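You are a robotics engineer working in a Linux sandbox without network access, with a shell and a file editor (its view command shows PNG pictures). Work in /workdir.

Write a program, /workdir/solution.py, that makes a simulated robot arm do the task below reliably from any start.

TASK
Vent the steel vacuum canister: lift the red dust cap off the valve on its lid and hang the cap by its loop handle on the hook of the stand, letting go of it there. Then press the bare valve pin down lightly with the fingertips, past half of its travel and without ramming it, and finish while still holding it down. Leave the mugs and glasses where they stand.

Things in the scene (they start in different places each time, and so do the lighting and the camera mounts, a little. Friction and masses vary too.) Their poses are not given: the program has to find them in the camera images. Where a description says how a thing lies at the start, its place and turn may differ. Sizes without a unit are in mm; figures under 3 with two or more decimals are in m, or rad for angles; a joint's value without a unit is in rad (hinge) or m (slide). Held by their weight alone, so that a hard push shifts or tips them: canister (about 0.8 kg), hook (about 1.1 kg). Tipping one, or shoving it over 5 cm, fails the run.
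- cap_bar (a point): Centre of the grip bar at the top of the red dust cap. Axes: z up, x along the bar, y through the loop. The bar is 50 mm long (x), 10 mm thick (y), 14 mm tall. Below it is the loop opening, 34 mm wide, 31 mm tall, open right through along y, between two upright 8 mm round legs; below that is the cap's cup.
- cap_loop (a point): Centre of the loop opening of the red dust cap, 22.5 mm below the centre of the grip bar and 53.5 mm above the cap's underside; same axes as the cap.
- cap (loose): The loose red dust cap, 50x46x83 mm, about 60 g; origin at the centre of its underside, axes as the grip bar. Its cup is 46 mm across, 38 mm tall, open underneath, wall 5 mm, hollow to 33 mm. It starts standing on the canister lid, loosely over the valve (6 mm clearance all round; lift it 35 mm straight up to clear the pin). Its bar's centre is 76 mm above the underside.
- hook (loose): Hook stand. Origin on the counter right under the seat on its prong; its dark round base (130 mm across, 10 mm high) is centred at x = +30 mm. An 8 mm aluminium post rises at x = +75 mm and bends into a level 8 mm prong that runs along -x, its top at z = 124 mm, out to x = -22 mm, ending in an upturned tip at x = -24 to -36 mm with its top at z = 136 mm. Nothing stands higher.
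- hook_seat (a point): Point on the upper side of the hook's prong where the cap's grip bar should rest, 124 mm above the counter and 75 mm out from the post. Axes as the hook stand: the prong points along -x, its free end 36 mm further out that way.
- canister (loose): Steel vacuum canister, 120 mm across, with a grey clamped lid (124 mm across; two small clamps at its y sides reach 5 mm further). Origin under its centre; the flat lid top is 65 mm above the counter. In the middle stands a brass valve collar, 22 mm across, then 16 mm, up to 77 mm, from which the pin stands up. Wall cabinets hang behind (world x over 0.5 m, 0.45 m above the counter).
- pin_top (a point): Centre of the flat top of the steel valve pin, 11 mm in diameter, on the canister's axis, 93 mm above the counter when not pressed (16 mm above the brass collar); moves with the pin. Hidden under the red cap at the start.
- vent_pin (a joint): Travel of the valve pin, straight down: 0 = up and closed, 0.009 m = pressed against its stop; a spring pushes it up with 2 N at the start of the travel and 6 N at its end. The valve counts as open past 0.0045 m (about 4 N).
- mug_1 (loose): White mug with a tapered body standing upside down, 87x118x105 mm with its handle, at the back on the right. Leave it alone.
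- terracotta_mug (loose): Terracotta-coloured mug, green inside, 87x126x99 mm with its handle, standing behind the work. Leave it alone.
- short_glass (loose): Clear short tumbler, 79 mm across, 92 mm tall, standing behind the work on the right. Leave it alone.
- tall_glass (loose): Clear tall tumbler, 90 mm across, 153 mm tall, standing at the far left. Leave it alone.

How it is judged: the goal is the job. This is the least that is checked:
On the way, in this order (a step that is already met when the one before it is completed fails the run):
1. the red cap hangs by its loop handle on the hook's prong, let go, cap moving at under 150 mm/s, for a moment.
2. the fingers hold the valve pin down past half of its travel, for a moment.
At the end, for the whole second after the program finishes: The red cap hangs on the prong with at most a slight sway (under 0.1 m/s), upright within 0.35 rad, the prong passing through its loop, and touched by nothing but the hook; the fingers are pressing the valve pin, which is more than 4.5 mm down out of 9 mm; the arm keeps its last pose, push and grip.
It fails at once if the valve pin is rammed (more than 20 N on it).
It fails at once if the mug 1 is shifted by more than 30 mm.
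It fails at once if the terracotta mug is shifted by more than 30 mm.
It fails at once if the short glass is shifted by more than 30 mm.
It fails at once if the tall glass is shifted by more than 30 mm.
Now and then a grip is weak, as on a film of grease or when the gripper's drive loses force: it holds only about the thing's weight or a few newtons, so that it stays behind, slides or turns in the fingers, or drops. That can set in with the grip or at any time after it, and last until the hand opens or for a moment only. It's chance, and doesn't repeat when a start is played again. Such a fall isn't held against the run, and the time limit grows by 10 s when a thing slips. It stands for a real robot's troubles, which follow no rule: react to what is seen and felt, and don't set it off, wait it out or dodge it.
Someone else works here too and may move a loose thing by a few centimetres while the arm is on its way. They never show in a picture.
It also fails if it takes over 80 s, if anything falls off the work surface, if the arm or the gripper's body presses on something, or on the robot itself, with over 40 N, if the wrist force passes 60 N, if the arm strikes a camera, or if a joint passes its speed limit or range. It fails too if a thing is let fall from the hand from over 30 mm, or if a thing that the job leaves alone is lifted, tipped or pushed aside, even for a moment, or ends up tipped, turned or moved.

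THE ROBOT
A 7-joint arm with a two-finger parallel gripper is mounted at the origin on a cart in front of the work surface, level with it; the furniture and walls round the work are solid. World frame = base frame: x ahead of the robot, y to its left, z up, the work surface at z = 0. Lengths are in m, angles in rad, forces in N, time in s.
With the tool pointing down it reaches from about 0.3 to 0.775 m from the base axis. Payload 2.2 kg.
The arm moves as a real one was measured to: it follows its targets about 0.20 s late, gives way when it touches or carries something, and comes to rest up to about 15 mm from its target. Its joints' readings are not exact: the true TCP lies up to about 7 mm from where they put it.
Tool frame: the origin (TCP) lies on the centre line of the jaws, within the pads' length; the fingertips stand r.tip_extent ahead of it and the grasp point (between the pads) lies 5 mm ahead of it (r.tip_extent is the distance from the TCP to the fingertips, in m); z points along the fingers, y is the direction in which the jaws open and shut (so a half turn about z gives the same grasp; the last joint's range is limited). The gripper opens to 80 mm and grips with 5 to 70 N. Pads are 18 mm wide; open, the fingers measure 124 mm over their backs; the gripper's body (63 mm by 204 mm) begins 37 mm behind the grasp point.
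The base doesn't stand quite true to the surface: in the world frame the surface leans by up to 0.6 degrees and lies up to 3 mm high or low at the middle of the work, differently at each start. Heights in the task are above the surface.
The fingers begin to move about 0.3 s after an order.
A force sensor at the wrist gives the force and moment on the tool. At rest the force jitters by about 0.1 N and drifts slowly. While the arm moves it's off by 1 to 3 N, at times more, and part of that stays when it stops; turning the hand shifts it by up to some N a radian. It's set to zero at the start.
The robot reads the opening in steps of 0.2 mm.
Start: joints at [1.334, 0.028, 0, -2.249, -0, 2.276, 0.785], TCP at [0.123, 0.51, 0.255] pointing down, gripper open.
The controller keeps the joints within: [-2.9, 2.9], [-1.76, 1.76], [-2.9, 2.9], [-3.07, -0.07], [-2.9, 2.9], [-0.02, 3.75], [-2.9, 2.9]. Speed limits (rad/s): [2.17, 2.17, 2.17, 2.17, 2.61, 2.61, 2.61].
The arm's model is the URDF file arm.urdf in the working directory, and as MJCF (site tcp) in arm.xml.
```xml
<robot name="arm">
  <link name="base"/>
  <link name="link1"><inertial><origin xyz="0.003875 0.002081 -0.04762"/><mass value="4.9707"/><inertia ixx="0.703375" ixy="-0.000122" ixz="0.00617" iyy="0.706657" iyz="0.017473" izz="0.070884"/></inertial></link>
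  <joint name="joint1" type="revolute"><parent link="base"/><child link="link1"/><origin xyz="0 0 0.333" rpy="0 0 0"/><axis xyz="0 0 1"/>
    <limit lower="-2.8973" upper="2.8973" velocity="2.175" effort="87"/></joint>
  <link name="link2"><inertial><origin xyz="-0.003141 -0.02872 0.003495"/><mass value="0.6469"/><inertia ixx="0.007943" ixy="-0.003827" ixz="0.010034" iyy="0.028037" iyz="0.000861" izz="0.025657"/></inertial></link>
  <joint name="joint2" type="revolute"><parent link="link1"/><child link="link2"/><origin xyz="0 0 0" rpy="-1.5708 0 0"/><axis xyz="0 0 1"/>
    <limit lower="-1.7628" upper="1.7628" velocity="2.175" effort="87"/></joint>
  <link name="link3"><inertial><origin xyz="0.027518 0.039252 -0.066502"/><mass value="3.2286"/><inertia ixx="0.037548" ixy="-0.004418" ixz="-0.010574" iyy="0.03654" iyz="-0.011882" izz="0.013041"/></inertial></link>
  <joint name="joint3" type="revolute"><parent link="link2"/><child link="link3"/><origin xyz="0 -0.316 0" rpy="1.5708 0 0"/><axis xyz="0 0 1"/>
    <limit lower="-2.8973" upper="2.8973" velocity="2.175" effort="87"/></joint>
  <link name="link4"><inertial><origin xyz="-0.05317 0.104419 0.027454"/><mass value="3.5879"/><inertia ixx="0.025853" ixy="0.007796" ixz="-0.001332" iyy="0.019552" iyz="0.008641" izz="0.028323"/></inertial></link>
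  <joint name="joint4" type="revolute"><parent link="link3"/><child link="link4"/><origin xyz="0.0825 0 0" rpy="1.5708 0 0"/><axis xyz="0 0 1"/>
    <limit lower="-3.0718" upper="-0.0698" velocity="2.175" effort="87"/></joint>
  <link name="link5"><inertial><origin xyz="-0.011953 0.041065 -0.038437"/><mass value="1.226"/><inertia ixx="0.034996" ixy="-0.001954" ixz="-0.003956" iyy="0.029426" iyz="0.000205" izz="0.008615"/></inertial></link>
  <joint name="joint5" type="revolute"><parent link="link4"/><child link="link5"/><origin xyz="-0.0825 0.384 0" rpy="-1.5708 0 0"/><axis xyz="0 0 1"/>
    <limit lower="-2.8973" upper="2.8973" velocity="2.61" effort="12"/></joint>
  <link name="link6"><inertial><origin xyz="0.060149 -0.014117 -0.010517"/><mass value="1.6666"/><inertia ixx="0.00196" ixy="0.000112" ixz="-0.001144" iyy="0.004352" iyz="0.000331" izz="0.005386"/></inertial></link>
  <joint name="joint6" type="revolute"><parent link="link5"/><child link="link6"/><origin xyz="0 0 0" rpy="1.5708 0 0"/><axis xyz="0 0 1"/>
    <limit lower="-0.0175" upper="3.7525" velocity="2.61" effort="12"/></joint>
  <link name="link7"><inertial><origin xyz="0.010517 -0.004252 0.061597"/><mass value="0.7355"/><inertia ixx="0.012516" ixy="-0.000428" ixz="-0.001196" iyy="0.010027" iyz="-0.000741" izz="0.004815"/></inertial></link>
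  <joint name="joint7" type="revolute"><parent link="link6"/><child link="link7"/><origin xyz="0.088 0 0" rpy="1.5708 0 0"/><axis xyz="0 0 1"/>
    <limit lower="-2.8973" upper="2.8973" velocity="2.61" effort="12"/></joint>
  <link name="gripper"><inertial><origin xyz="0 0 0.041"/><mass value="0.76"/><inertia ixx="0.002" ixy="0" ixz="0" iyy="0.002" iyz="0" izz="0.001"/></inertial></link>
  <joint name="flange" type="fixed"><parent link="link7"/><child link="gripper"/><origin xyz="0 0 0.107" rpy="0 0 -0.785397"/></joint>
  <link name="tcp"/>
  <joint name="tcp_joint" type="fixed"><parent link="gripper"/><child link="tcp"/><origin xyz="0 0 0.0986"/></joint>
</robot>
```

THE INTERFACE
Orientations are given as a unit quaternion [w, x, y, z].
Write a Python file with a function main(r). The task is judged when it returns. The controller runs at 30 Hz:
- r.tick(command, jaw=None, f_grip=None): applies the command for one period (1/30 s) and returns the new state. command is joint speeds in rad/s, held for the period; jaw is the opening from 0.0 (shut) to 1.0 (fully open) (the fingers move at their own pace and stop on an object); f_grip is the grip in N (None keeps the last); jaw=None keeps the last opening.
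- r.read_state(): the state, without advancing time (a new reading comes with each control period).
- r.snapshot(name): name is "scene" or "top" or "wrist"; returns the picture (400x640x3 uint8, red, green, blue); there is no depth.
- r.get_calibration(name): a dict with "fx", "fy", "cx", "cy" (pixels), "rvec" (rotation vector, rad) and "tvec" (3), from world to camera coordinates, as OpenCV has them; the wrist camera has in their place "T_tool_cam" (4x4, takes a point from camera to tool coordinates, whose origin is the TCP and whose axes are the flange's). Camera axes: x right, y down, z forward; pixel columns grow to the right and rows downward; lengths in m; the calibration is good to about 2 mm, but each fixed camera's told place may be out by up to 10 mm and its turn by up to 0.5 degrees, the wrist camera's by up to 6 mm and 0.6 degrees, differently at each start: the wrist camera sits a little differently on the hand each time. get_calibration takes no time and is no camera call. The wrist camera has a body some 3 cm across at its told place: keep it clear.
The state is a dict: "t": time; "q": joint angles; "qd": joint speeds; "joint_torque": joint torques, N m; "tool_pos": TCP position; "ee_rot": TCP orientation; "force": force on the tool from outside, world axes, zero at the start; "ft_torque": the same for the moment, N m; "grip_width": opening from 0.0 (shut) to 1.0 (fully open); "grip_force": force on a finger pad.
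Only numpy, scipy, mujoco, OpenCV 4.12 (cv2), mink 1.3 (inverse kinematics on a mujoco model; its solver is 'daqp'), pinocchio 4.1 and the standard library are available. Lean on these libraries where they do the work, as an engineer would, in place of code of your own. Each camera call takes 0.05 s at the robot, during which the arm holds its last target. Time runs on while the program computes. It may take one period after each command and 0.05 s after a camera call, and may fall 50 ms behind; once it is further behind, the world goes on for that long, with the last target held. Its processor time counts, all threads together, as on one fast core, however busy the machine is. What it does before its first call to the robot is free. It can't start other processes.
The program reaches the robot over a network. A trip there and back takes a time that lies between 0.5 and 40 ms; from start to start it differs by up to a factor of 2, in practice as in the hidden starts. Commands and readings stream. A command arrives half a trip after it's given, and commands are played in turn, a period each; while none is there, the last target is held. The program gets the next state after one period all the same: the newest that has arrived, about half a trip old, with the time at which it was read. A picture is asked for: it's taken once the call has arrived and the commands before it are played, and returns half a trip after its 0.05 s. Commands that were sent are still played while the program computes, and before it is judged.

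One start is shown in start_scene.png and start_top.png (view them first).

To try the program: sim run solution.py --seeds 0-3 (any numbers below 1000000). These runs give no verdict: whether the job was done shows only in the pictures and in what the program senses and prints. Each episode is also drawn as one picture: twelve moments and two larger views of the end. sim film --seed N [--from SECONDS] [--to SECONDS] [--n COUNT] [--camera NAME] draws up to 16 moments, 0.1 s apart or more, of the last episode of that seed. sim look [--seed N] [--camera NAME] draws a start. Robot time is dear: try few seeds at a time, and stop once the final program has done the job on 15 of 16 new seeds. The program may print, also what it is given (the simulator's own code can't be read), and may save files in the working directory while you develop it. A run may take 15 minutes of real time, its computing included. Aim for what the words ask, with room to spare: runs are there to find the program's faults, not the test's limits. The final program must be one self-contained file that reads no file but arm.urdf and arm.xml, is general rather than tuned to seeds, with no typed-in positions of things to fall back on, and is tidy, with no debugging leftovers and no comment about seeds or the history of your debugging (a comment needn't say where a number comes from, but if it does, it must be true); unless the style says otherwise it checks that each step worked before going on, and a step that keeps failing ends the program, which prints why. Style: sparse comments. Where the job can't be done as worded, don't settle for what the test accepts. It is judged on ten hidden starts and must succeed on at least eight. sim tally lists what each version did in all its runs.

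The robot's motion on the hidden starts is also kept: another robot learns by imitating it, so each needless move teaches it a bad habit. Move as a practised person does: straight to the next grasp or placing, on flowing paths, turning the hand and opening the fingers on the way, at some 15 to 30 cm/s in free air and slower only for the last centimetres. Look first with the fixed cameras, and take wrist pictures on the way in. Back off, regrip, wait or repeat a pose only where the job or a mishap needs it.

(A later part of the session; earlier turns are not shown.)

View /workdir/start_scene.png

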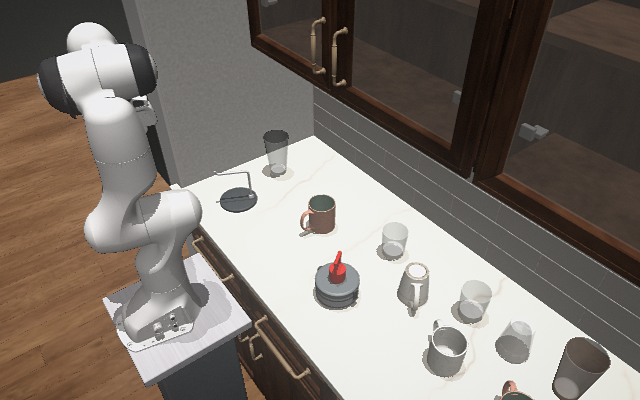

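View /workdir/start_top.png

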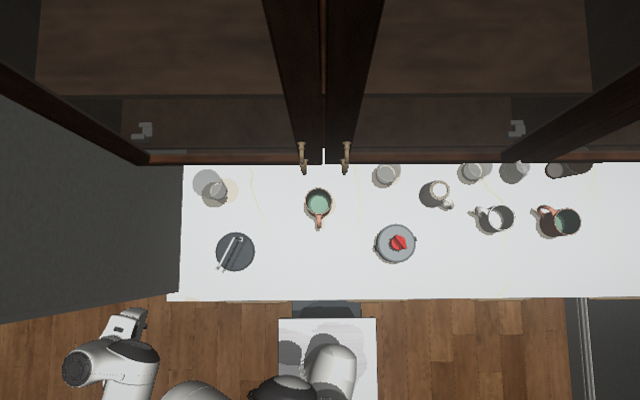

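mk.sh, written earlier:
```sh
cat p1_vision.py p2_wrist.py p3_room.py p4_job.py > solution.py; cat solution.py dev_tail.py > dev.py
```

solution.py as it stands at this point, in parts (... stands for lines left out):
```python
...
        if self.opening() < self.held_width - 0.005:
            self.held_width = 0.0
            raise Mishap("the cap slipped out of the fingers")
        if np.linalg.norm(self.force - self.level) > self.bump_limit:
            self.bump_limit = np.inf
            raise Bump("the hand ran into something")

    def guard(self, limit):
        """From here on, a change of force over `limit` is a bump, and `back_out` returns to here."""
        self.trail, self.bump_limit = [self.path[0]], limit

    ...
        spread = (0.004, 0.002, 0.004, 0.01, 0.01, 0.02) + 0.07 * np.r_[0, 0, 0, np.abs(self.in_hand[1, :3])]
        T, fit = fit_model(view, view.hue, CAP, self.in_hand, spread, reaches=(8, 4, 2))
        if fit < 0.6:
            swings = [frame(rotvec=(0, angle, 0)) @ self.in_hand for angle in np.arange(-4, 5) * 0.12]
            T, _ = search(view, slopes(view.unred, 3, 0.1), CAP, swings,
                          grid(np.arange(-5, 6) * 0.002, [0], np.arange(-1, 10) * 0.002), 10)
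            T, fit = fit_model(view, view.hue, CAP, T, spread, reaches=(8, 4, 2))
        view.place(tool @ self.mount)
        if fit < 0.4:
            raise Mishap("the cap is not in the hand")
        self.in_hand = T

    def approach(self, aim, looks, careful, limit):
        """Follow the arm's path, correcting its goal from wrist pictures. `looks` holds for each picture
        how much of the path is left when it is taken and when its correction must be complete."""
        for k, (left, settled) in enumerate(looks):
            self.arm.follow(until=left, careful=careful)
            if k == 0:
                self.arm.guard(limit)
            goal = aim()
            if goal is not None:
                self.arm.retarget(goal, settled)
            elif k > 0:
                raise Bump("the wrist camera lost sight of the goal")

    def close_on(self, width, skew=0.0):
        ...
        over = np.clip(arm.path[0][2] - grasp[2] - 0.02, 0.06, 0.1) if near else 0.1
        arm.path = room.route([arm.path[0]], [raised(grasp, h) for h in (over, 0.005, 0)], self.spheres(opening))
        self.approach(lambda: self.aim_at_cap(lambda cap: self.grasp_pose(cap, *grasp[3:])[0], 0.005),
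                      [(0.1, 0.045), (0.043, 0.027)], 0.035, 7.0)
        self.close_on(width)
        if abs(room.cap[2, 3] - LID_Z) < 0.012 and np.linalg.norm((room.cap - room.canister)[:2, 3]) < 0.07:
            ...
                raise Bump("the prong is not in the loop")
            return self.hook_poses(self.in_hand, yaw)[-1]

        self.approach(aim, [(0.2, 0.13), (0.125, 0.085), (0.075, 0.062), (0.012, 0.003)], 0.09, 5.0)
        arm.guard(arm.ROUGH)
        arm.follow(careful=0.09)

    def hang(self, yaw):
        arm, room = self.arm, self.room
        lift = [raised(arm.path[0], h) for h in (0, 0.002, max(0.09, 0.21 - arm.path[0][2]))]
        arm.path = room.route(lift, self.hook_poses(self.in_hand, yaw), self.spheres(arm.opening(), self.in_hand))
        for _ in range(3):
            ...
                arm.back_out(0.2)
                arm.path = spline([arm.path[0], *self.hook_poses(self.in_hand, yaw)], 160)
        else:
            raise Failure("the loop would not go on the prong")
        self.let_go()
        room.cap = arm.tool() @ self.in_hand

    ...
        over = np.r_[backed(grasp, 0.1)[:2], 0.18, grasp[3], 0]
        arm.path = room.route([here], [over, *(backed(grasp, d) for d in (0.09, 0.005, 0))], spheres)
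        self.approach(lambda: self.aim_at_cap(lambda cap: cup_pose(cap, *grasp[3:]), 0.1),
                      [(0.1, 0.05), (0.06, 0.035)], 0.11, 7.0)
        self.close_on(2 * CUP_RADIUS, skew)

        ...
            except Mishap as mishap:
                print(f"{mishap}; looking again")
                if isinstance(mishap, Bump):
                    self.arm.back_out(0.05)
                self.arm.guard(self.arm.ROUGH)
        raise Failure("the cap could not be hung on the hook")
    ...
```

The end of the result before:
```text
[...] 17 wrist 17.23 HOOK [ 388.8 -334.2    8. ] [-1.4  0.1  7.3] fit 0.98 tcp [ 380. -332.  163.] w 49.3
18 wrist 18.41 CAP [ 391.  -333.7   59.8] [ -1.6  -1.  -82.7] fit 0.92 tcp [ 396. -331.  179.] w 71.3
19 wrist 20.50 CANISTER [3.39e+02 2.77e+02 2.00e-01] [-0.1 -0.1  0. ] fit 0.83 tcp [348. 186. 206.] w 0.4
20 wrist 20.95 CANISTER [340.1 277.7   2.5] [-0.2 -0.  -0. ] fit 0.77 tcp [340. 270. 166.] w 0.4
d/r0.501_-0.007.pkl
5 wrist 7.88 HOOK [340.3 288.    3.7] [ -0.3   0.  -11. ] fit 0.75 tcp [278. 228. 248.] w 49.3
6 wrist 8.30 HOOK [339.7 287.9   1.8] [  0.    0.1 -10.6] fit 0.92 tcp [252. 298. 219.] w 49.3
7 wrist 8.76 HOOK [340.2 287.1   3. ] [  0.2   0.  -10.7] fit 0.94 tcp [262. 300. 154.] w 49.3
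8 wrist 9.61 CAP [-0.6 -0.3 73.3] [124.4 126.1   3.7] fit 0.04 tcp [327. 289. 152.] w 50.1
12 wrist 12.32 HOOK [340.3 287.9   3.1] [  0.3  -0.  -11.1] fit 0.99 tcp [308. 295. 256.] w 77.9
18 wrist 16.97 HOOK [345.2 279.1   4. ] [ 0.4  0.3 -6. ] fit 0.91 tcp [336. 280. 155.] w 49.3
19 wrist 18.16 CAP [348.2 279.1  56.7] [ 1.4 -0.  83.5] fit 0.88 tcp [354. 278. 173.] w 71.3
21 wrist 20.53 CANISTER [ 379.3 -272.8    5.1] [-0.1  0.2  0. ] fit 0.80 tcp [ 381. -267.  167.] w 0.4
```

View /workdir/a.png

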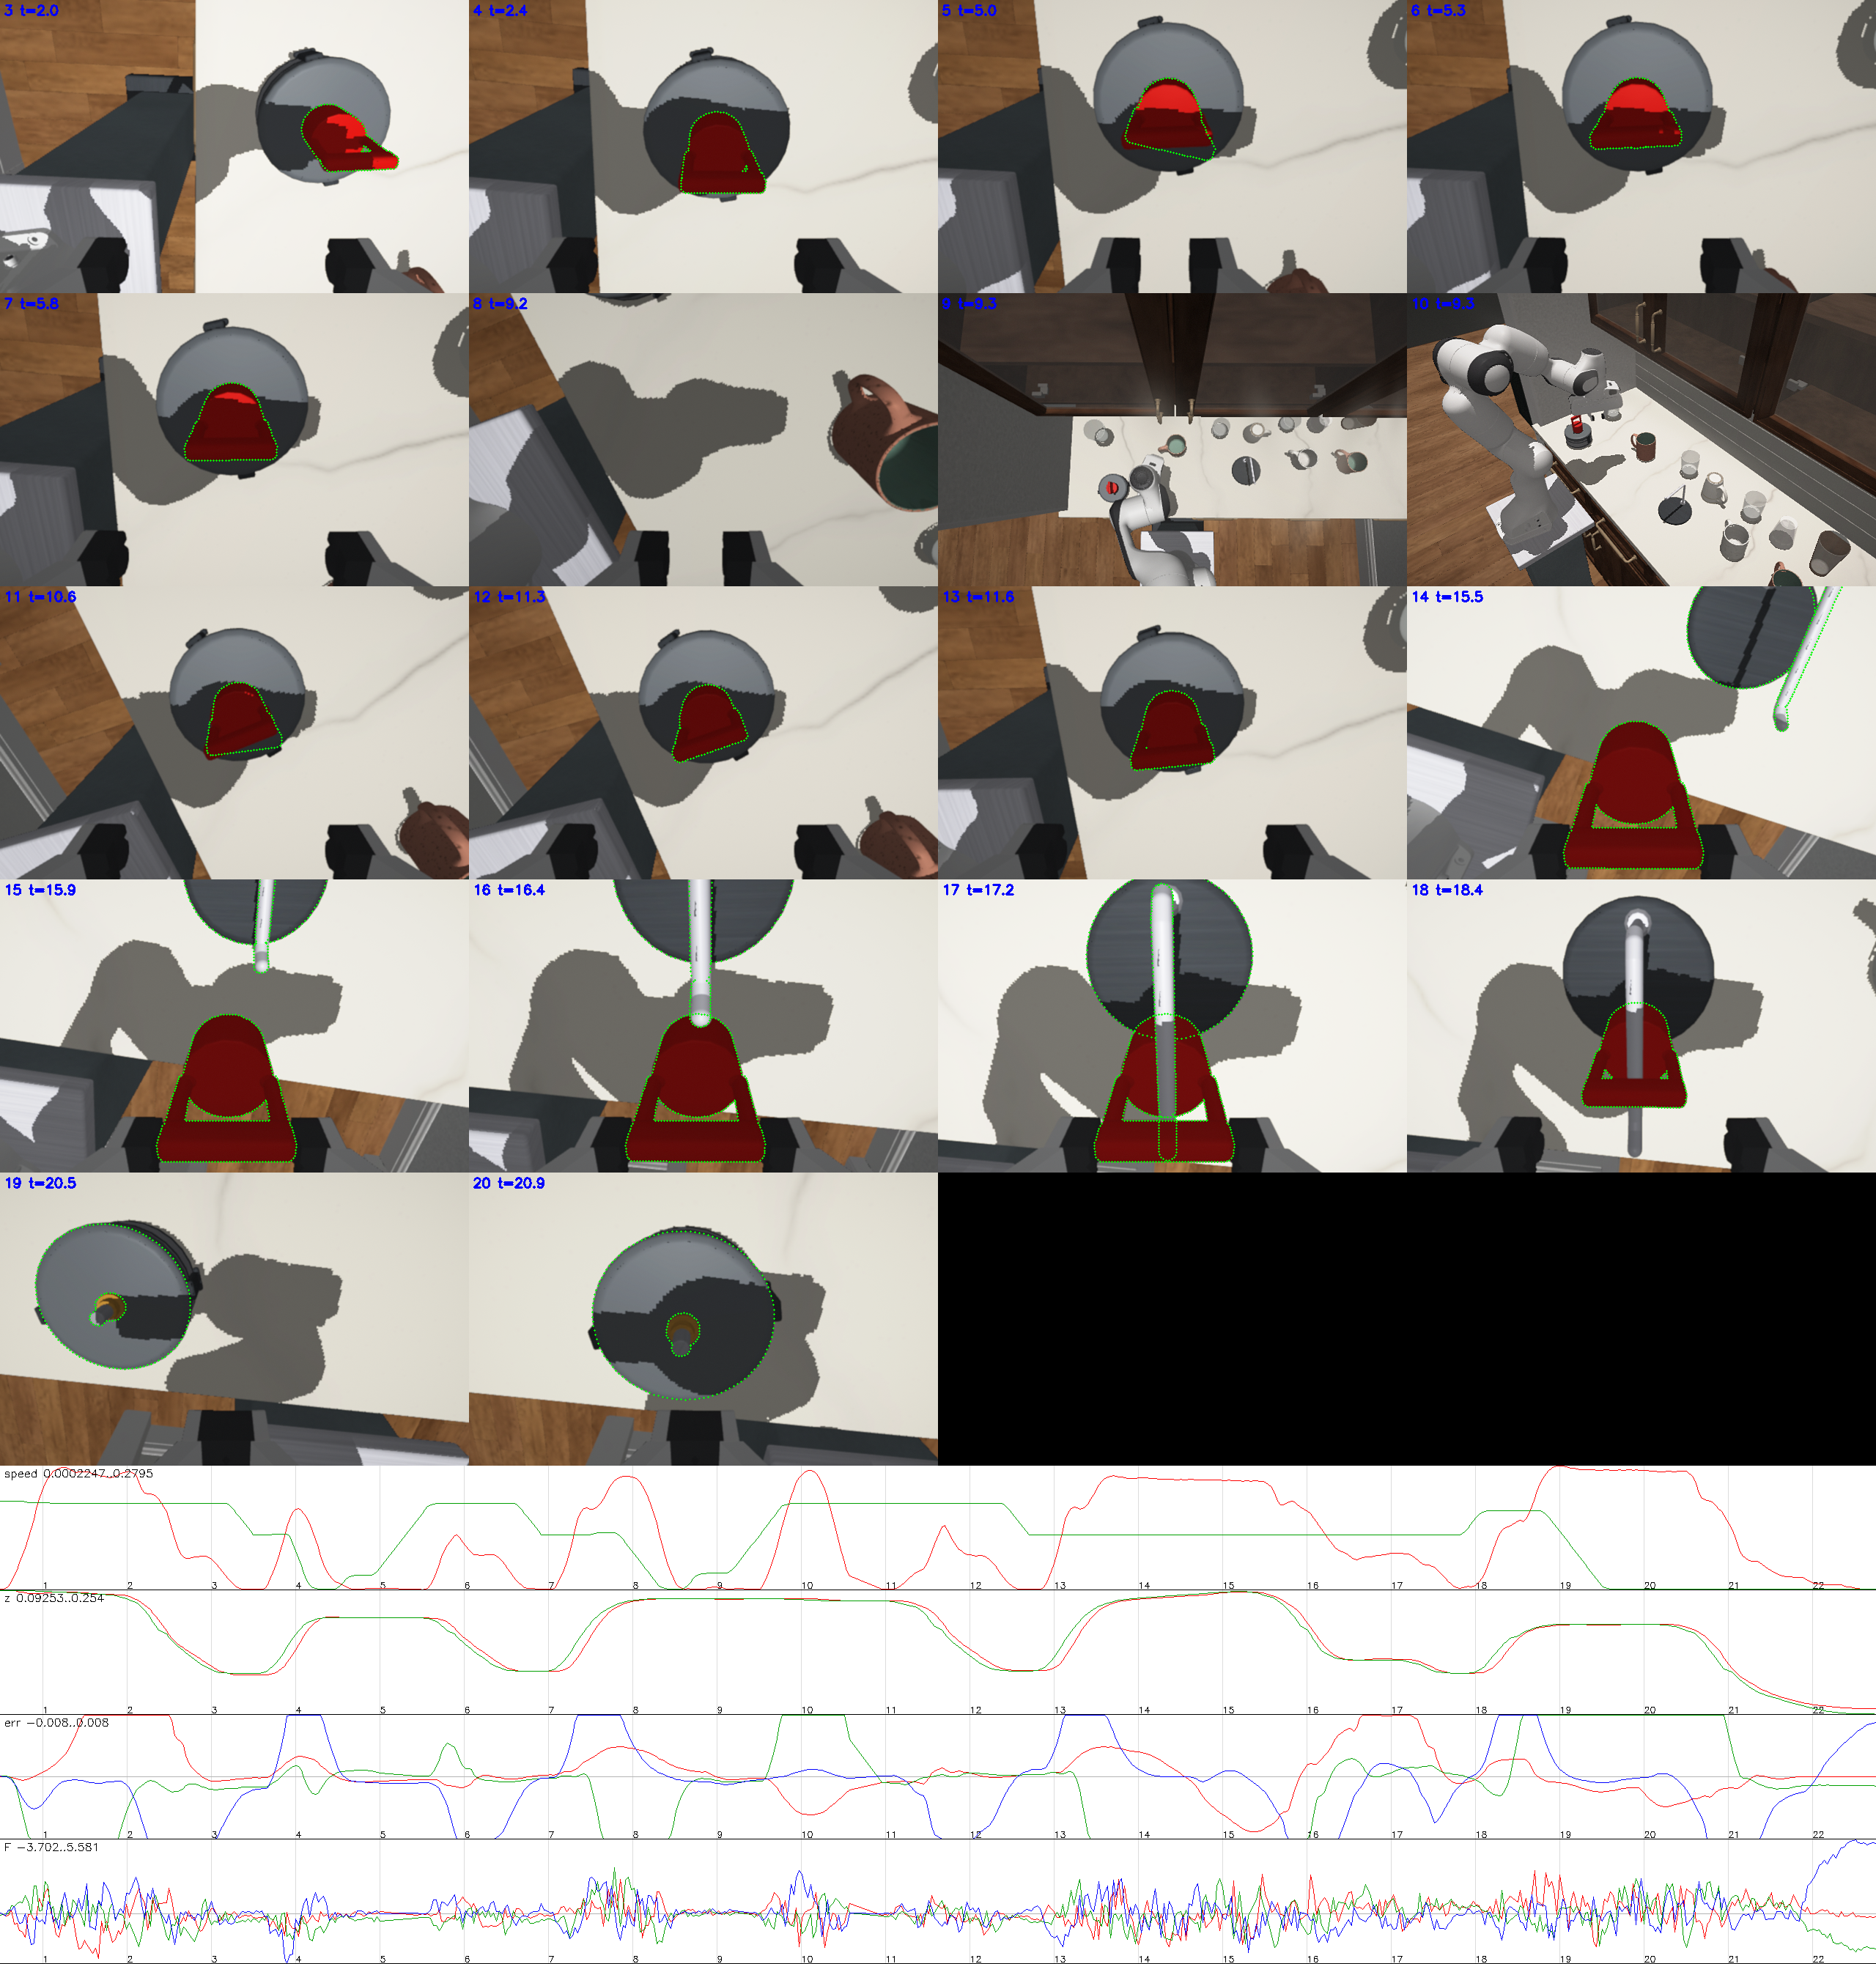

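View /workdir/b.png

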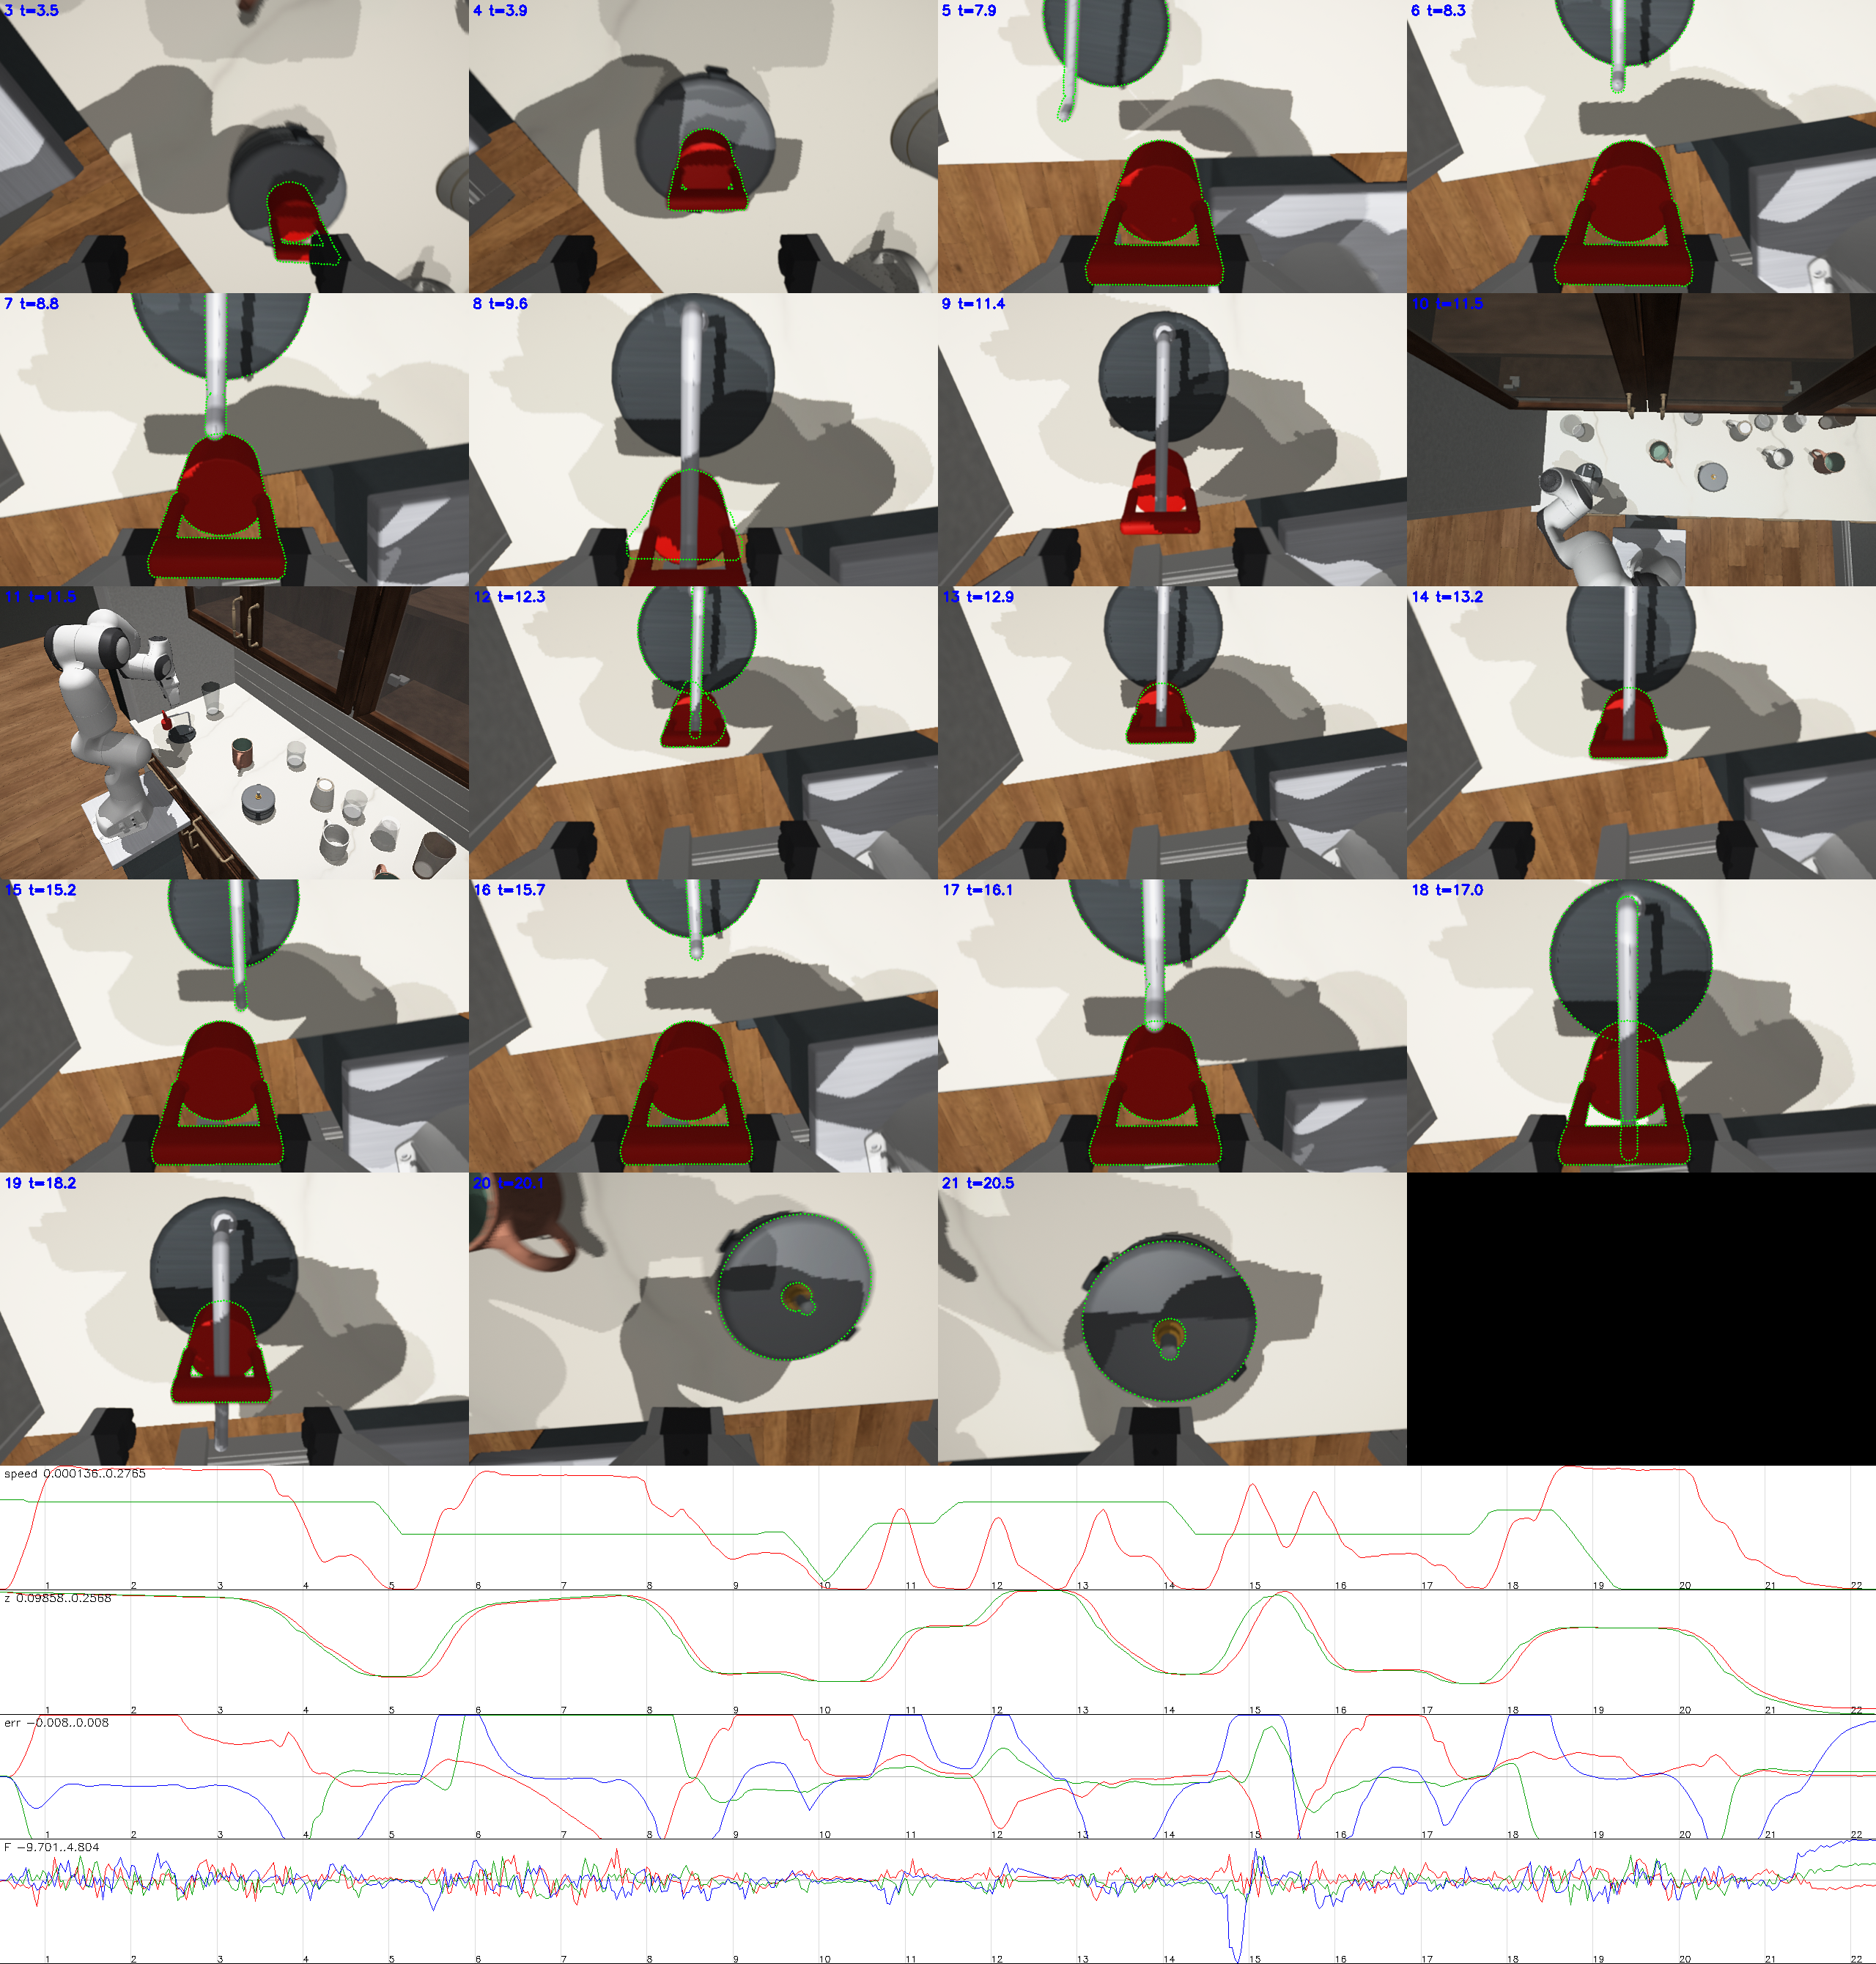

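```bash
cd /workdir; python - <<'E'
s=open('p3_room.py').read()
s=s.replace("> self.bump_limit:\n","> self.bump_limit + 12 * self.speed:\n")
s=s.replace('a change of force over `limit` is a bump, and `back_out` returns to here."""','a change of force over `limit` (more at speed) is a bump; `back_out` leads back here."""')
open('p3_room.py','w').write(s)
s=open('p4_job.py').read()
s=s.replace('''        for k, (left, settled) in enumerate(looks):
''','''        while len(looks) > 1 and looks[1][0] > self.arm.distances()[-1]:
            looks = looks[1:]
        for k, (left, settled) in enumerate(looks):
''').replace("            elif k > 0:\n","            elif left < 0.08:\n")
s=s.replace("0.09, 5.0)","0.09, 4.0)").replace("0.035, 7.0)","0.035, 6.0)").replace("0.11, 7.0)","0.11, 5.0)")
s=s.replace('raise Mishap("the cap is not in the hand")','raise Bump("the cap is not where the fingers should hold it")').replace("np.arange(-4, 5) * 0.12]","np.arange(-6, 7) * 0.12]")
a=s.index("        lift = [raised(arm.path[0], h) for h in (0, 0.002, max(0.09");b=s.index("        else:\n            raise Failure(\"the loop")
s=s[:a]+'''        start, poses = arm.path[0], self.hook_poses(self.in_hand, yaw)
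        spheres = self.spheres(arm.opening(), self.in_hand)
        x, y, z = apply(np.linalg.inv(room.hook) @ room.cap, BAR_UNDERSIDE * UP)
        if -0.045 < x < 0.075 and abs(y) < 0.025 and z > 0.11:  # caught on the prong, off its seat
            arm.path = spline([start, raised(start, poses[-2][2] - start[2]), *poses[-2:]], 80)
        else:
            arm.path = room.route([raised(start, h) for h in (0, 0.002, max(0.09, 0.21 - start[2]))], poses, spheres)
        for _ in range(3):
            try:
                self.thread(yaw)
                break
            except Bump as bump:
                print(f"{bump}; backing out")
                arm.back_out(0.2)
                arm.path = room.route([arm.path[0]], self.hook_poses(self.in_hand, yaw), spheres)
'''+s[b:]
s=s.replace("self.arm.back_out(0.05)","self.arm.back_out(0.015 if self.arm.held_width else 0.05)")
open('p4_job.py','w').write(s)
E
sh mk.sh; awk 'length>120{print FILENAME":"FNR}' solution.py; wc -l solution.py; sed -n '/^class Job/,$p' solution.py
```

```text
solution.py:929
1055 solution.py
class Job:
    THREAD_Z, REST_Z, REST_X = 0.0725, SEAT_Z - BAR_UNDERSIDE, 0.004
    EXPOSURE_LAG = 0.008

    def __init__(self, r):
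        self.r = r
        self.calibration = {name: r.get_calibration(name) for name in ("top", "scene", "wrist")}
        self.room = Room(self.fixed_view("top"), self.fixed_view("scene"))
        self.arm = Arm(r)
        self.mount = wrist_mount(r.snapshot("wrist"), self.calibration["wrist"], self.arm.opening())
        self.in_hand = None

    def fixed_view(self, name):
        return View(self.r.snapshot(name), self.calibration[name])

    def wrist_view(self):
        tool, half = self.arm.tool(ago=self.EXPOSURE_LAG), self.arm.opening() / 2
        view = View(self.r.snapshot("wrist"), self.calibration["wrist"], tool @ self.mount)
        for side in (1, -1):
            view.hide(apply(tool, box((0, side * (half + 0.008), -0.008), (0.011, 0.0095, 0.0165))))
            view.hide(apply(tool, box((0, side * (half + 0.014), -0.02), (0.012, 0.014, 0.015))))
        return view, tool

    def spheres(self, opening, in_hand=None):
        parts = [HAND, [(*self.mount[:3, 3], 0.022)]]
        parts += [[(0, side * (opening / 2 + 0.01), -0.002, 0.013)] for side in (1, -1)]
        if in_hand is not None:
            parts += [[(*apply(in_hand, z * UP), 0.025)] for z in (0.017, 0.06)]
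        return np.vstack(parts)

    def see_cap(self, view, guess, sway=0.005):
        blob = red_blob(view)
        if blob is None:
            return None
        spread = (0.01, 0.01, 0.01, sway, sway, 0.2)
        T, fit = fit_model(view, view.hue, CAP, guess, spread)
        if fit < 0.75:
            middle = apply(guess, 0.04 * UP)
            guess = frame(view.on_plane(blob[0], middle[2]) - middle) @ guess
            guess, _ = search(view, slopes(view.unred, 3, 0.1), CAP, turned(guess, np.arange(-3, 4) * 0.2),
                              square(0.018, 0.003), 10)
            T, fit = max((T, fit), fit_model(view, view.hue, CAP, guess, spread), key=lambda result: result[1])
        return T if fit > 0.5 else None

    def see_hook(self, view, wide):
        view = copy.copy(view)
        view.hidden = view.hidden | cv2.dilate(view.red, np.ones((9, 9), np.uint8))
        spread = (0.01, 0.01, 0.006, 0.005, 0.005, 0.1)
        T, fit = (None, 0) if wide else fit_model(view, view.light, HOOK, self.room.hook, spread, reaches=(8, 4, 3, 2))
        if fit < 0.7:
            field = slopes(view.light, 2.5, 0.05)
            T, _ = search(view, field, HOOK[:1], [self.room.hook], square(0.072, 0.003), 12)
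            T, _ = fit_model(view, view.light, HOOK[:1], T, (0.01, 0.01, 0.003, 0, 0, 0), 10, reaches=(8, 4))
            T, _ = search(view, field, HOOK[1::2], turned(T, np.arange(-7, 8) * 0.06, (0.03, 0, 0)),
                          square(0.002, 0.002), 10)
            T, fit = fit_model(view, view.light, HOOK, T, spread, reaches=(8, 4, 3, 2))
        if fit > 0.55:
            self.room.hook = T
        return fit > 0.55

    def see_canister(self, view):
        T, _ = search(view, slopes(view.light, 2.5, 0.05), CANISTER, [self.room.canister], square(0.072, 0.003), 8)
        T, fit = fit_model(view, view.light, CANISTER, T, (0.01, 0.01, 0.004, 0.005, 0.005, 0), reaches=(8, 4, 3, 2))
        if fit > 0.45:
            self.room.canister = T
        return fit > 0.45

    def see_held_cap(self, view, tool):
        view.place(self.mount)
        spread = (0.004, 0.002, 0.004, 0.01, 0.01, 0.02) + 0.07 * np.r_[0, 0, 0, np.abs(self.in_hand[1, :3])]
        T, fit = fit_model(view, view.hue, CAP, self.in_hand, spread, reaches=(8, 4, 2))
        if fit < 0.6:
            swings = [frame(rotvec=(0, angle, 0)) @ self.in_hand for angle in np.arange(-6, 7) * 0.12]
            T, _ = search(view, slopes(view.unred, 3, 0.1), CAP, swings,
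                          grid(np.arange(-5, 6) * 0.002, [0], np.arange(-1, 10) * 0.002), 10)
            T, fit = fit_model(view, view.hue, CAP, T, spread, reaches=(8, 4, 2))
        view.place(tool @ self.mount)
        if fit < 0.4:
            raise Bump("the cap is not where the fingers should hold it")
        self.in_hand = T

    def approach(self, aim, looks, careful, limit):
        """Follow the arm's path, correcting its goal from wrist pictures. `looks` holds for each picture
        how much of the path is left when it is taken and when its correction must be complete."""
        while len(looks) > 1 and looks[1][0] > self.arm.distances()[-1]:
            looks = looks[1:]
        for k, (left, settled) in enumerate(looks):
            self.arm.follow(until=left, careful=careful)
            if k == 0:
                self.arm.guard(limit)
            goal = aim()
            if goal is not None:
                self.arm.retarget(goal, settled)
            elif left < 0.08:
                raise Bump("the wrist camera lost sight of the goal")

    def close_on(self, width, skew=0.0):
        arm = self.arm
        arm.follow(until=0.006, careful=0.06)
        arm.set_opening(0)
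        arm.follow()
        arm.guard(arm.ROUGH)
        arm.wait(2.0, lambda: arm.state["grip_force"] > 0.6 * arm.GRIP or arm.opening() < width - 0.005)
        if not -0.004 < arm.opening() - width < 0.004 + 0.04 * skew:
            raise Mishap("the fingers did not close on the cap")
        arm.held_width = width
        self.in_hand = np.linalg.inv(arm.tool()) @ self.room.cap
        self.in_hand[1, 3] = -0.05 * self.in_hand[1, 2]

    def let_go(self):
        arm = self.arm
        width, arm.held_width = arm.opening(), 0.0
        arm.set_opening(width + (0.022 if width > 0.03 else 0.009))
        arm.wait(1.2, lambda: arm.opening() > width + 0.002)

    def aim_at_cap(self, pose_for, sway):
        cap = self.see_cap(self.wrist_view()[0], self.room.cap, sway)
        if cap is not None:
            self.room.cap = cap
            return pose_for(cap)

    def grasp_pose(self, cap, yaw, lean):
        """The hand at the bar, across it or on its ends, whichever is nearest the given yaw."""
        yaw += wrap(heading(cap) - yaw, np.pi / 2)
        on_ends = abs(np.sin(yaw - heading(cap))) > 0.7
        pads = apply(cap, (0, 0, BAR_Z + (0.0 if on_ends else 0.0055)))
        return backed(np.r_[pads, yaw, lean], 0.005), on_ends

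    def hook_poses(self, in_hand, yaw):
        """Control poses that bring the loop before the prong, over its tip and down on the seat."""
        hook = self.room.hook
        options = [hand_pose(hook @ frame(rotvec=turn * UP) @ np.linalg.inv(in_hand), yaw)
                   for turn in (np.pi / 2, -np.pi / 2)]
        base = min(options, key=lambda pose: abs(pose[3] - yaw))
        bar = np.linalg.inv(hook) @ hand_frames(base) @ in_hand @ (0, 0, BAR_UNDERSIDE, 1)
        across = abs(in_hand[1, 1]) > 0.7
        overhang = across * max(self.r.tip_extent + 0.001 - apply(in_hand, BAR_UNDERSIDE * UP)[2], 0)
        level = self.THREAD_Z + overhang / 2
        stations = [(-0.09, 0.175), (-0.087, 0.08), (-0.068, level), (-0.015, level),
                    (self.REST_X, level), (self.REST_X, self.REST_Z + overhang)]
        return [base + np.r_[hook[:3, :3] @ ((x, 0, z + BAR_UNDERSIDE) - bar[:3]), 0, 0] for x, z in stations]

    def choose_grasp(self, cap):
        """The grasp, and the hand's yaw at the hook, with most room and least turning."""
        room, start, best = self.room, self.arm.path[0], (np.inf,)
        toward_wall = np.array([0, 0.02, 0, 0, 0])
        for quarter, lean in itertools.product(range(-3, 5), (0.0, 0.15, 0.3)):
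            yaw = heading(cap) + quarter * np.pi / 2
            slant = hand_frames((0, 0, 0, yaw, 0))[:3, :2].T @ cap[:3, 2]
            grasp, on_ends = self.grasp_pose(cap, yaw, lean - 0.7 * slant[0])
            in_hand = np.linalg.inv(hand_frames(grasp)) @ cap
            here = room.risk([grasp, grasp + toward_wall], self.spheres(0.078 if on_ends else 0.045)).mean()
            for turn in ((0,) if on_ends else (np.pi / 2, -np.pi / 2)):
                yaw = heading(room.hook) + turn
                poses = np.array(self.hook_poses(in_hand, yaw)[1:])
                there = room.risk([poses, poses + toward_wall], self.spheres(0.06 if on_ends else 0.018))
                cost = (here + there.max(1).mean() + 0.5 * lean + abs(slant[1])
                        + 0.1 * (abs(grasp[3] - start[3]) + abs(yaw - grasp[3])))
                if cost < best[0]:
                    best = cost, grasp, on_ends, yaw
        return best[1:]

    def need_room(self, pose, opening):
        if self.room.clearance(pose[None], self.spheres(opening), clutter_top=0)[0] < -0.003:
            raise Failure("there is no room for the hand where the cap is")

    def pick(self):
        arm, room = self.arm, self.room
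        grasp, on_ends, hook_yaw = self.choose_grasp(room.cap)
        opening, width = (0.078, 0.05) if on_ends else (0.045, 0.01)
        if room.cap[2, 3] < 0.04:
            self.need_room(grasp, opening)
        arm.set_opening(opening)
        near = np.linalg.norm((arm.path[0] - grasp)[:2]) < 0.04
        over = np.clip(arm.path[0][2] - grasp[2] - 0.02, 0.06, 0.1) if near else 0.1
        arm.path = room.route([arm.path[0]], [raised(grasp, h) for h in (over, 0.005, 0)], self.spheres(opening))
        self.approach(lambda: self.aim_at_cap(lambda cap: self.grasp_pose(cap, *grasp[3:])[0], 0.005),
                      [(0.1, 0.045), (0.043, 0.027)], 0.035, 6.0)
        self.close_on(width)
        if abs(room.cap[2, 3] - LID_Z) < 0.012 and np.linalg.norm((room.cap - room.canister)[:2, 3]) < 0.07:
            room.canister = frame(room.cap[:3, 3] - LID_Z * UP)
        return hook_yaw

    def on_prong(self, cap, play):
        """Whether the prong passes through the loop, at most `play` below the bar."""
        relative = np.linalg.inv(self.room.hook) @ cap
        x, y, z = apply(relative, BAR_UNDERSIDE * UP)
        return -0.03 < x < 0.06 and abs(y) < 0.016 and -0.012 < z - SEAT_Z < play and relative[2, 2] > 0.94

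    def thread(self, yaw):
        arm = self.arm

        def aim():
            view, tool = self.wrist_view()
            self.see_held_cap(view, tool)
            left = arm.distances()[-1]
            if not self.see_hook(view, wide=left > 0.16):
                return None
            if left < 0.02 and not self.on_prong(tool @ self.in_hand, 0.028):
                raise Bump("the prong is not in the loop")
            return self.hook_poses(self.in_hand, yaw)[-1]

        self.approach(aim, [(0.2, 0.13), (0.125, 0.085), (0.075, 0.062), (0.012, 0.003)], 0.09, 4.0)
        arm.guard(arm.ROUGH)
        arm.follow(careful=0.09)

    def hang(self, yaw):
        arm, room = self.arm, self.room
        start, poses = arm.path[0], self.hook_poses(self.in_hand, yaw)
        spheres = self.spheres(arm.opening(), self.in_hand)
        x, y, z = apply(np.linalg.inv(room.hook) @ room.cap, BAR_UNDERSIDE * UP)
        if -0.045 < x < 0.075 and abs(y) < 0.025 and z > 0.11:  # caught on the prong, off its seat
            arm.path = spline([start, raised(start, poses[-2][2] - start[2]), *poses[-2:]], 80)
        else:
            arm.path = room.route([raised(start, h) for h in (0, 0.002, max(0.09, 0.21 - start[2]))], poses, spheres)
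        for _ in range(3):
            try:
                self.thread(yaw)
                break
            except Bump as bump:
                print(f"{bump}; backing out")
                arm.back_out(0.2)
                arm.path = room.route([arm.path[0]], self.hook_poses(self.in_hand, yaw), spheres)
        else:
            raise Failure("the loop would not go on the prong")
        self.let_go()
        room.cap = arm.tool() @ self.in_hand

    def leave_hook(self):
        """Set off for the valve, and see on the way up that the cap stays hanging."""
        arm, room = self.arm, self.room
        start, spheres = arm.path[0], self.spheres(0)
        options = np.array([self.pin_pose(start[3] + turn, lean)
                            for turn in np.arange(-12, 13) * 0.15 for lean in (0, 0.2)])
        cost = (room.risk(options - (0, 0, 0.009, 0, 0), spheres[:-2])
                + 0.1 * np.abs(options[:, 3] - start[3]) + options[:, 4])
        goal = options[cost.argmin()]
        lift = [raised(start, h) for h in (0, 0.002, max(0.21 - start[2], 0.01))]
        arm.path = room.route(lift, [raised(goal, h) for h in (0.1, 0.005, 0)], spheres)
        if start[2] < 0.18:
            arm.follow(until=arm.distances()[-1] - 0.07)
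            cap = self.see_cap(self.wrist_view()[0], room.cap, 0.05)
            if cap is None or not self.on_prong(cap, 0.012):
                raise Mishap("the cap did not stay on the hook")
        arm.set_opening(0)

    def find_cap(self):
        """Look for the cap wherever it has come to rest."""
        arm = self.arm
        arm.held_width = 0.0
        arm.brake()
        if arm.opening() > 0.003:
            self.let_go()
        here = arm.path[0]
        up = backed(here, 0.04 * (here[2] < 0.15))
        arm.follow(spline([here, up, np.r_[up[:2], max(up[2], 0.21), up[3], 0]], 60), careful=0)
        arm.set_opening(0.078)
        arm.wait(0.4)
        for _ in range(4):
            wrist = self.wrist_view()[0]
            blob = red_blob(wrist)
            if blob is not None and (np.abs(blob[0] - (320, 180)) < (190, 100)).all():
                if wrist.shows(wrist.project(self.room.hook[None, :3, 3]))[0] and self.see_hook(wrist, wide=True):
                    for vertices, _, _ in HOOK[1:]:
                        wrist.hide(apply(self.room.hook, vertices))
                wrist.hidden &= 1 - wrist.red
                cap = cap_in_any_pose(wrist)
                if cap is not None:
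                    return cap
            A, b = np.diag([0, 0, 0.02]), 0.02 * 0.04 * UP
            for view in (wrist, self.fixed_view("top"), self.fixed_view("scene")):
                blob = red_blob(view)
                if blob is not None:
                    d = view.ray(blob[0])
                    across = np.eye(3) - np.outer(d, d) / (d @ d)
                    A, b = A + across, b + across @ view.pose[:3, 3]
            here = arm.path[0]
            if A[0, 0] > 0:
                spot = np.linalg.solve(A, b)
                if spot[2] < -0.05 or not 0.23 < np.hypot(*spot[:2]) < 0.7:
                    raise Failure("the cap fell out of reach")
                spot[:2] *= max(1, 0.31 / np.hypot(*spot[:2]))
            else:
                spot = np.array([0.36, here[1] - 0.18 * np.sign(here[1]), 0])
            options = np.array([(*spot[:2], max(spot[2] + 0.14, 0.2), here[3] + turn, 0) for turn in np.arange(-3, 4) * 0.5])
            cost = self.room.risk(options, self.spheres(0.078)) + 0.05 * np.abs(options[:, 3] - here[3])
            arm.follow(self.room.route([here], [options[cost.argmin()]] * 2, self.spheres(0.078)), careful=0)
            arm.wait(0.2)
        raise Failure("the cap cannot be found")

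    def stand_up(self):
        """Take the lying cap by its cup and set it upright. Where the hand cannot lean over it,
        lay it down in the open instead."""
        arm, room = self.arm, self.room

        def cup_pose(cap, yaw, lean):
            return backed(np.r_[apply(cap, 0.019 * UP) + 0.003 * UP, yaw, lean], 0.005)

        here, spheres = arm.path[0], self.spheres(0.074)
        bar = np.arctan2(room.cap[1, 2], room.cap[0, 2])
        ways = [(half * np.pi, skew, 0) for half in range(-2, 3) for skew in (0, -0.3, 0.3, -0.6, 0.6)]
        ways = np.array(ways + [(half * np.pi, 0, lean) for half in (-2, 0, 2) for lean in (-0.35, -0.55)])
        options = np.array([cup_pose(room.cap, bar + half + skew, lean) for half, skew, lean in ways])
        twist = options[:, 3] - np.arctan2(options[:, 1], options[:, 0])
        unfit = ((room.clearance(options, spheres) < 0.004)
                 | (options[:, 4] < 0) & ((twist > 2.5) | (np.hypot(*options[:, :2].T) < 0.31)))
        cost = (room.risk(options, spheres) + 5 * unfit + 1.2 * ways[:, 2] + 0.5 * np.abs(ways[:, 1])
                + 0.03 * np.abs(options[:, 3] - here[3]))
        grasp, skew = options[cost.argmin()], abs(ways[cost.argmin(), 1])
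        self.need_room(grasp, 0.074)
        arm.set_opening(0.074)
        over = np.r_[backed(grasp, 0.1)[:2], 0.18, grasp[3], 0]
        arm.path = room.route([here], [over, *(backed(grasp, d) for d in (0.09, 0.005, 0))], spheres)
        self.approach(lambda: self.aim_at_cap(lambda cap: cup_pose(cap, *grasp[3:]), 0.1),
                      [(0.1, 0.05), (0.06, 0.035)], 0.11, 5.0)
        self.close_on(2 * CUP_RADIUS, skew)

        lean = 1.05 if grasp[4] < 0 else 0.0
        turn = 1.7 if np.cos(grasp[3] - bar) > 0 else 1.7 - np.pi
        held = apply(hand_frames((0, 0, 0, 0, lean)) @ self.in_hand, np.vstack([part[0] for part in CAP]))
        spots = grid(np.arange(room.front + 0.11, 0.47, 0.02), np.arange(-0.3, 0.31, 0.02), [0.002 - held[:, 2].min()])
        options = np.array([(*spot, np.arctan2(spot[1], spot[0]) + turn + extra, lean)
                            for spot in spots for extra in (-0.3, 0, 0.3)])
        spheres = np.vstack([self.spheres(0.078, self.in_hand), (0, 0, 0, 0.03)])
        leaning = options * (1, 1, 1, 1, 0) + (0, 0, 0.02, 0, 0)
        cost = (room.risk(raised(options, 0.015), spheres) + room.risk(leaning, spheres)
                + 0.3 * np.linalg.norm(options[:, :2] - grasp[:2], axis=1))
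        goal = options[cost.argmin()]
        start = arm.path[0]
        lift = [start, raised(start, 0.05), np.r_[start[:2], 0.17, start[3], 0]]
        arm.follow(room.route(lift, [np.r_[goal[:2], 0.17, goal[3], 0], raised(goal, 0.09), raised(goal, 0.02), goal],
                              spheres))
        arm.wait(0.15)

    def pin_pose(self, yaw, lean):
        return backed(np.r_[apply(self.room.canister, PIN_Z * UP), yaw, lean], self.r.tip_extent)

    def push_pin(self):
        """Come down on the pin and push until the spring's force and the travel both say it is open."""
        arm = self.arm
        turn = arm.path[-1][3:]
        self.approach(lambda: self.pin_pose(*turn) if self.see_canister(self.wrist_view()[0]) else None,
                      [(0.1, 0.045), (0.033, 0.016)], 0.035, 10.0)
        touch = arm.path[-1]
        arm.follow(until=0.012)
        pose, free, pin_height, felt = arm.path[0], [arm.level[2]] * 2, touch[2], False
        arm.path = touch[None]

        def progress():
            return pin_height - arm.state["tool_pos"][2], arm.force[2] - np.mean(free[-10:])

        for _ in range(180):
            depth, push = progress()
            if not felt and depth < -0.003:
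                free.append(arm.state["force"][2])
            elif not felt and push > 1.2:
                pin_height, felt = pin_height - np.clip(depth - 0.0018, -0.003, 0.002), True
            if (depth > 0.0066 and push > 4.7) or push > 7 or depth > 0.013:
                break
            speed = np.clip(min(5 * (0.007 - depth), 0.009 * (5.5 - push)), 0.004, 0.03)
            pose = np.r_[touch[:2], pose[2] - DT * speed, touch[3:]]
            arm.step(pose, hold_height=depth < -0.003)
        for _ in range(10):
            arm.step(pose, hold_height=False)
        arm.path = pose[None]
        depth, push = progress()
        if push < 4.0 or not 0.0055 < depth < 0.0125:
            raise Mishap(f"the pin is not held down ({push:.1f} N at {1000 * depth:.1f} mm)")
        print(f"valve held open: {push:.1f} N, about {1000 * depth:.1f} mm down")

    def hang_cap(self):
        for attempt in range(7):
            try:
                if attempt:
                    self.room.cap = self.find_cap()
                if self.arm.state["t"] > 70:
                    break
                if self.room.cap[2, 2] < 0.6:
                    self.stand_up()
                    continue
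                if not self.on_prong(self.room.cap, 0.012):
                    self.hang(self.pick())
                return self.leave_hook()
            except Mishap as mishap:
                print(f"{mishap}; looking again")
                if isinstance(mishap, Bump):
                    self.arm.back_out(0.015 if self.arm.held_width else 0.05)
                self.arm.guard(self.arm.ROUGH)
        raise Failure("the cap could not be hung on the hook")

    def vent(self):
        arm = self.arm
        for _ in range(3):
            try:
                return self.push_pin()
            except Mishap as mishap:
                print(f"{mishap}; rising to look again")
                goal = self.pin_pose(*arm.path[-1][3:])
                arm.speed, arm.bump_limit = 0.0, np.inf
                arm.follow([arm.path[0], np.r_[arm.path[0][:2], goal[2] + 0.1, arm.path[0][3:]]], careful=0)
                arm.path = spline([arm.path[0], *(raised(goal, h) for h in (0.1, 0.005, 0))], 120)
        raise Failure("the valve pin could not be pressed")


def main(r):
    try:
        job = Job(r)
        job.hang_cap()
        job.vent()
    except (Failure, Mishap) as reason:
        print(f"Stopped: {reason}")
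```

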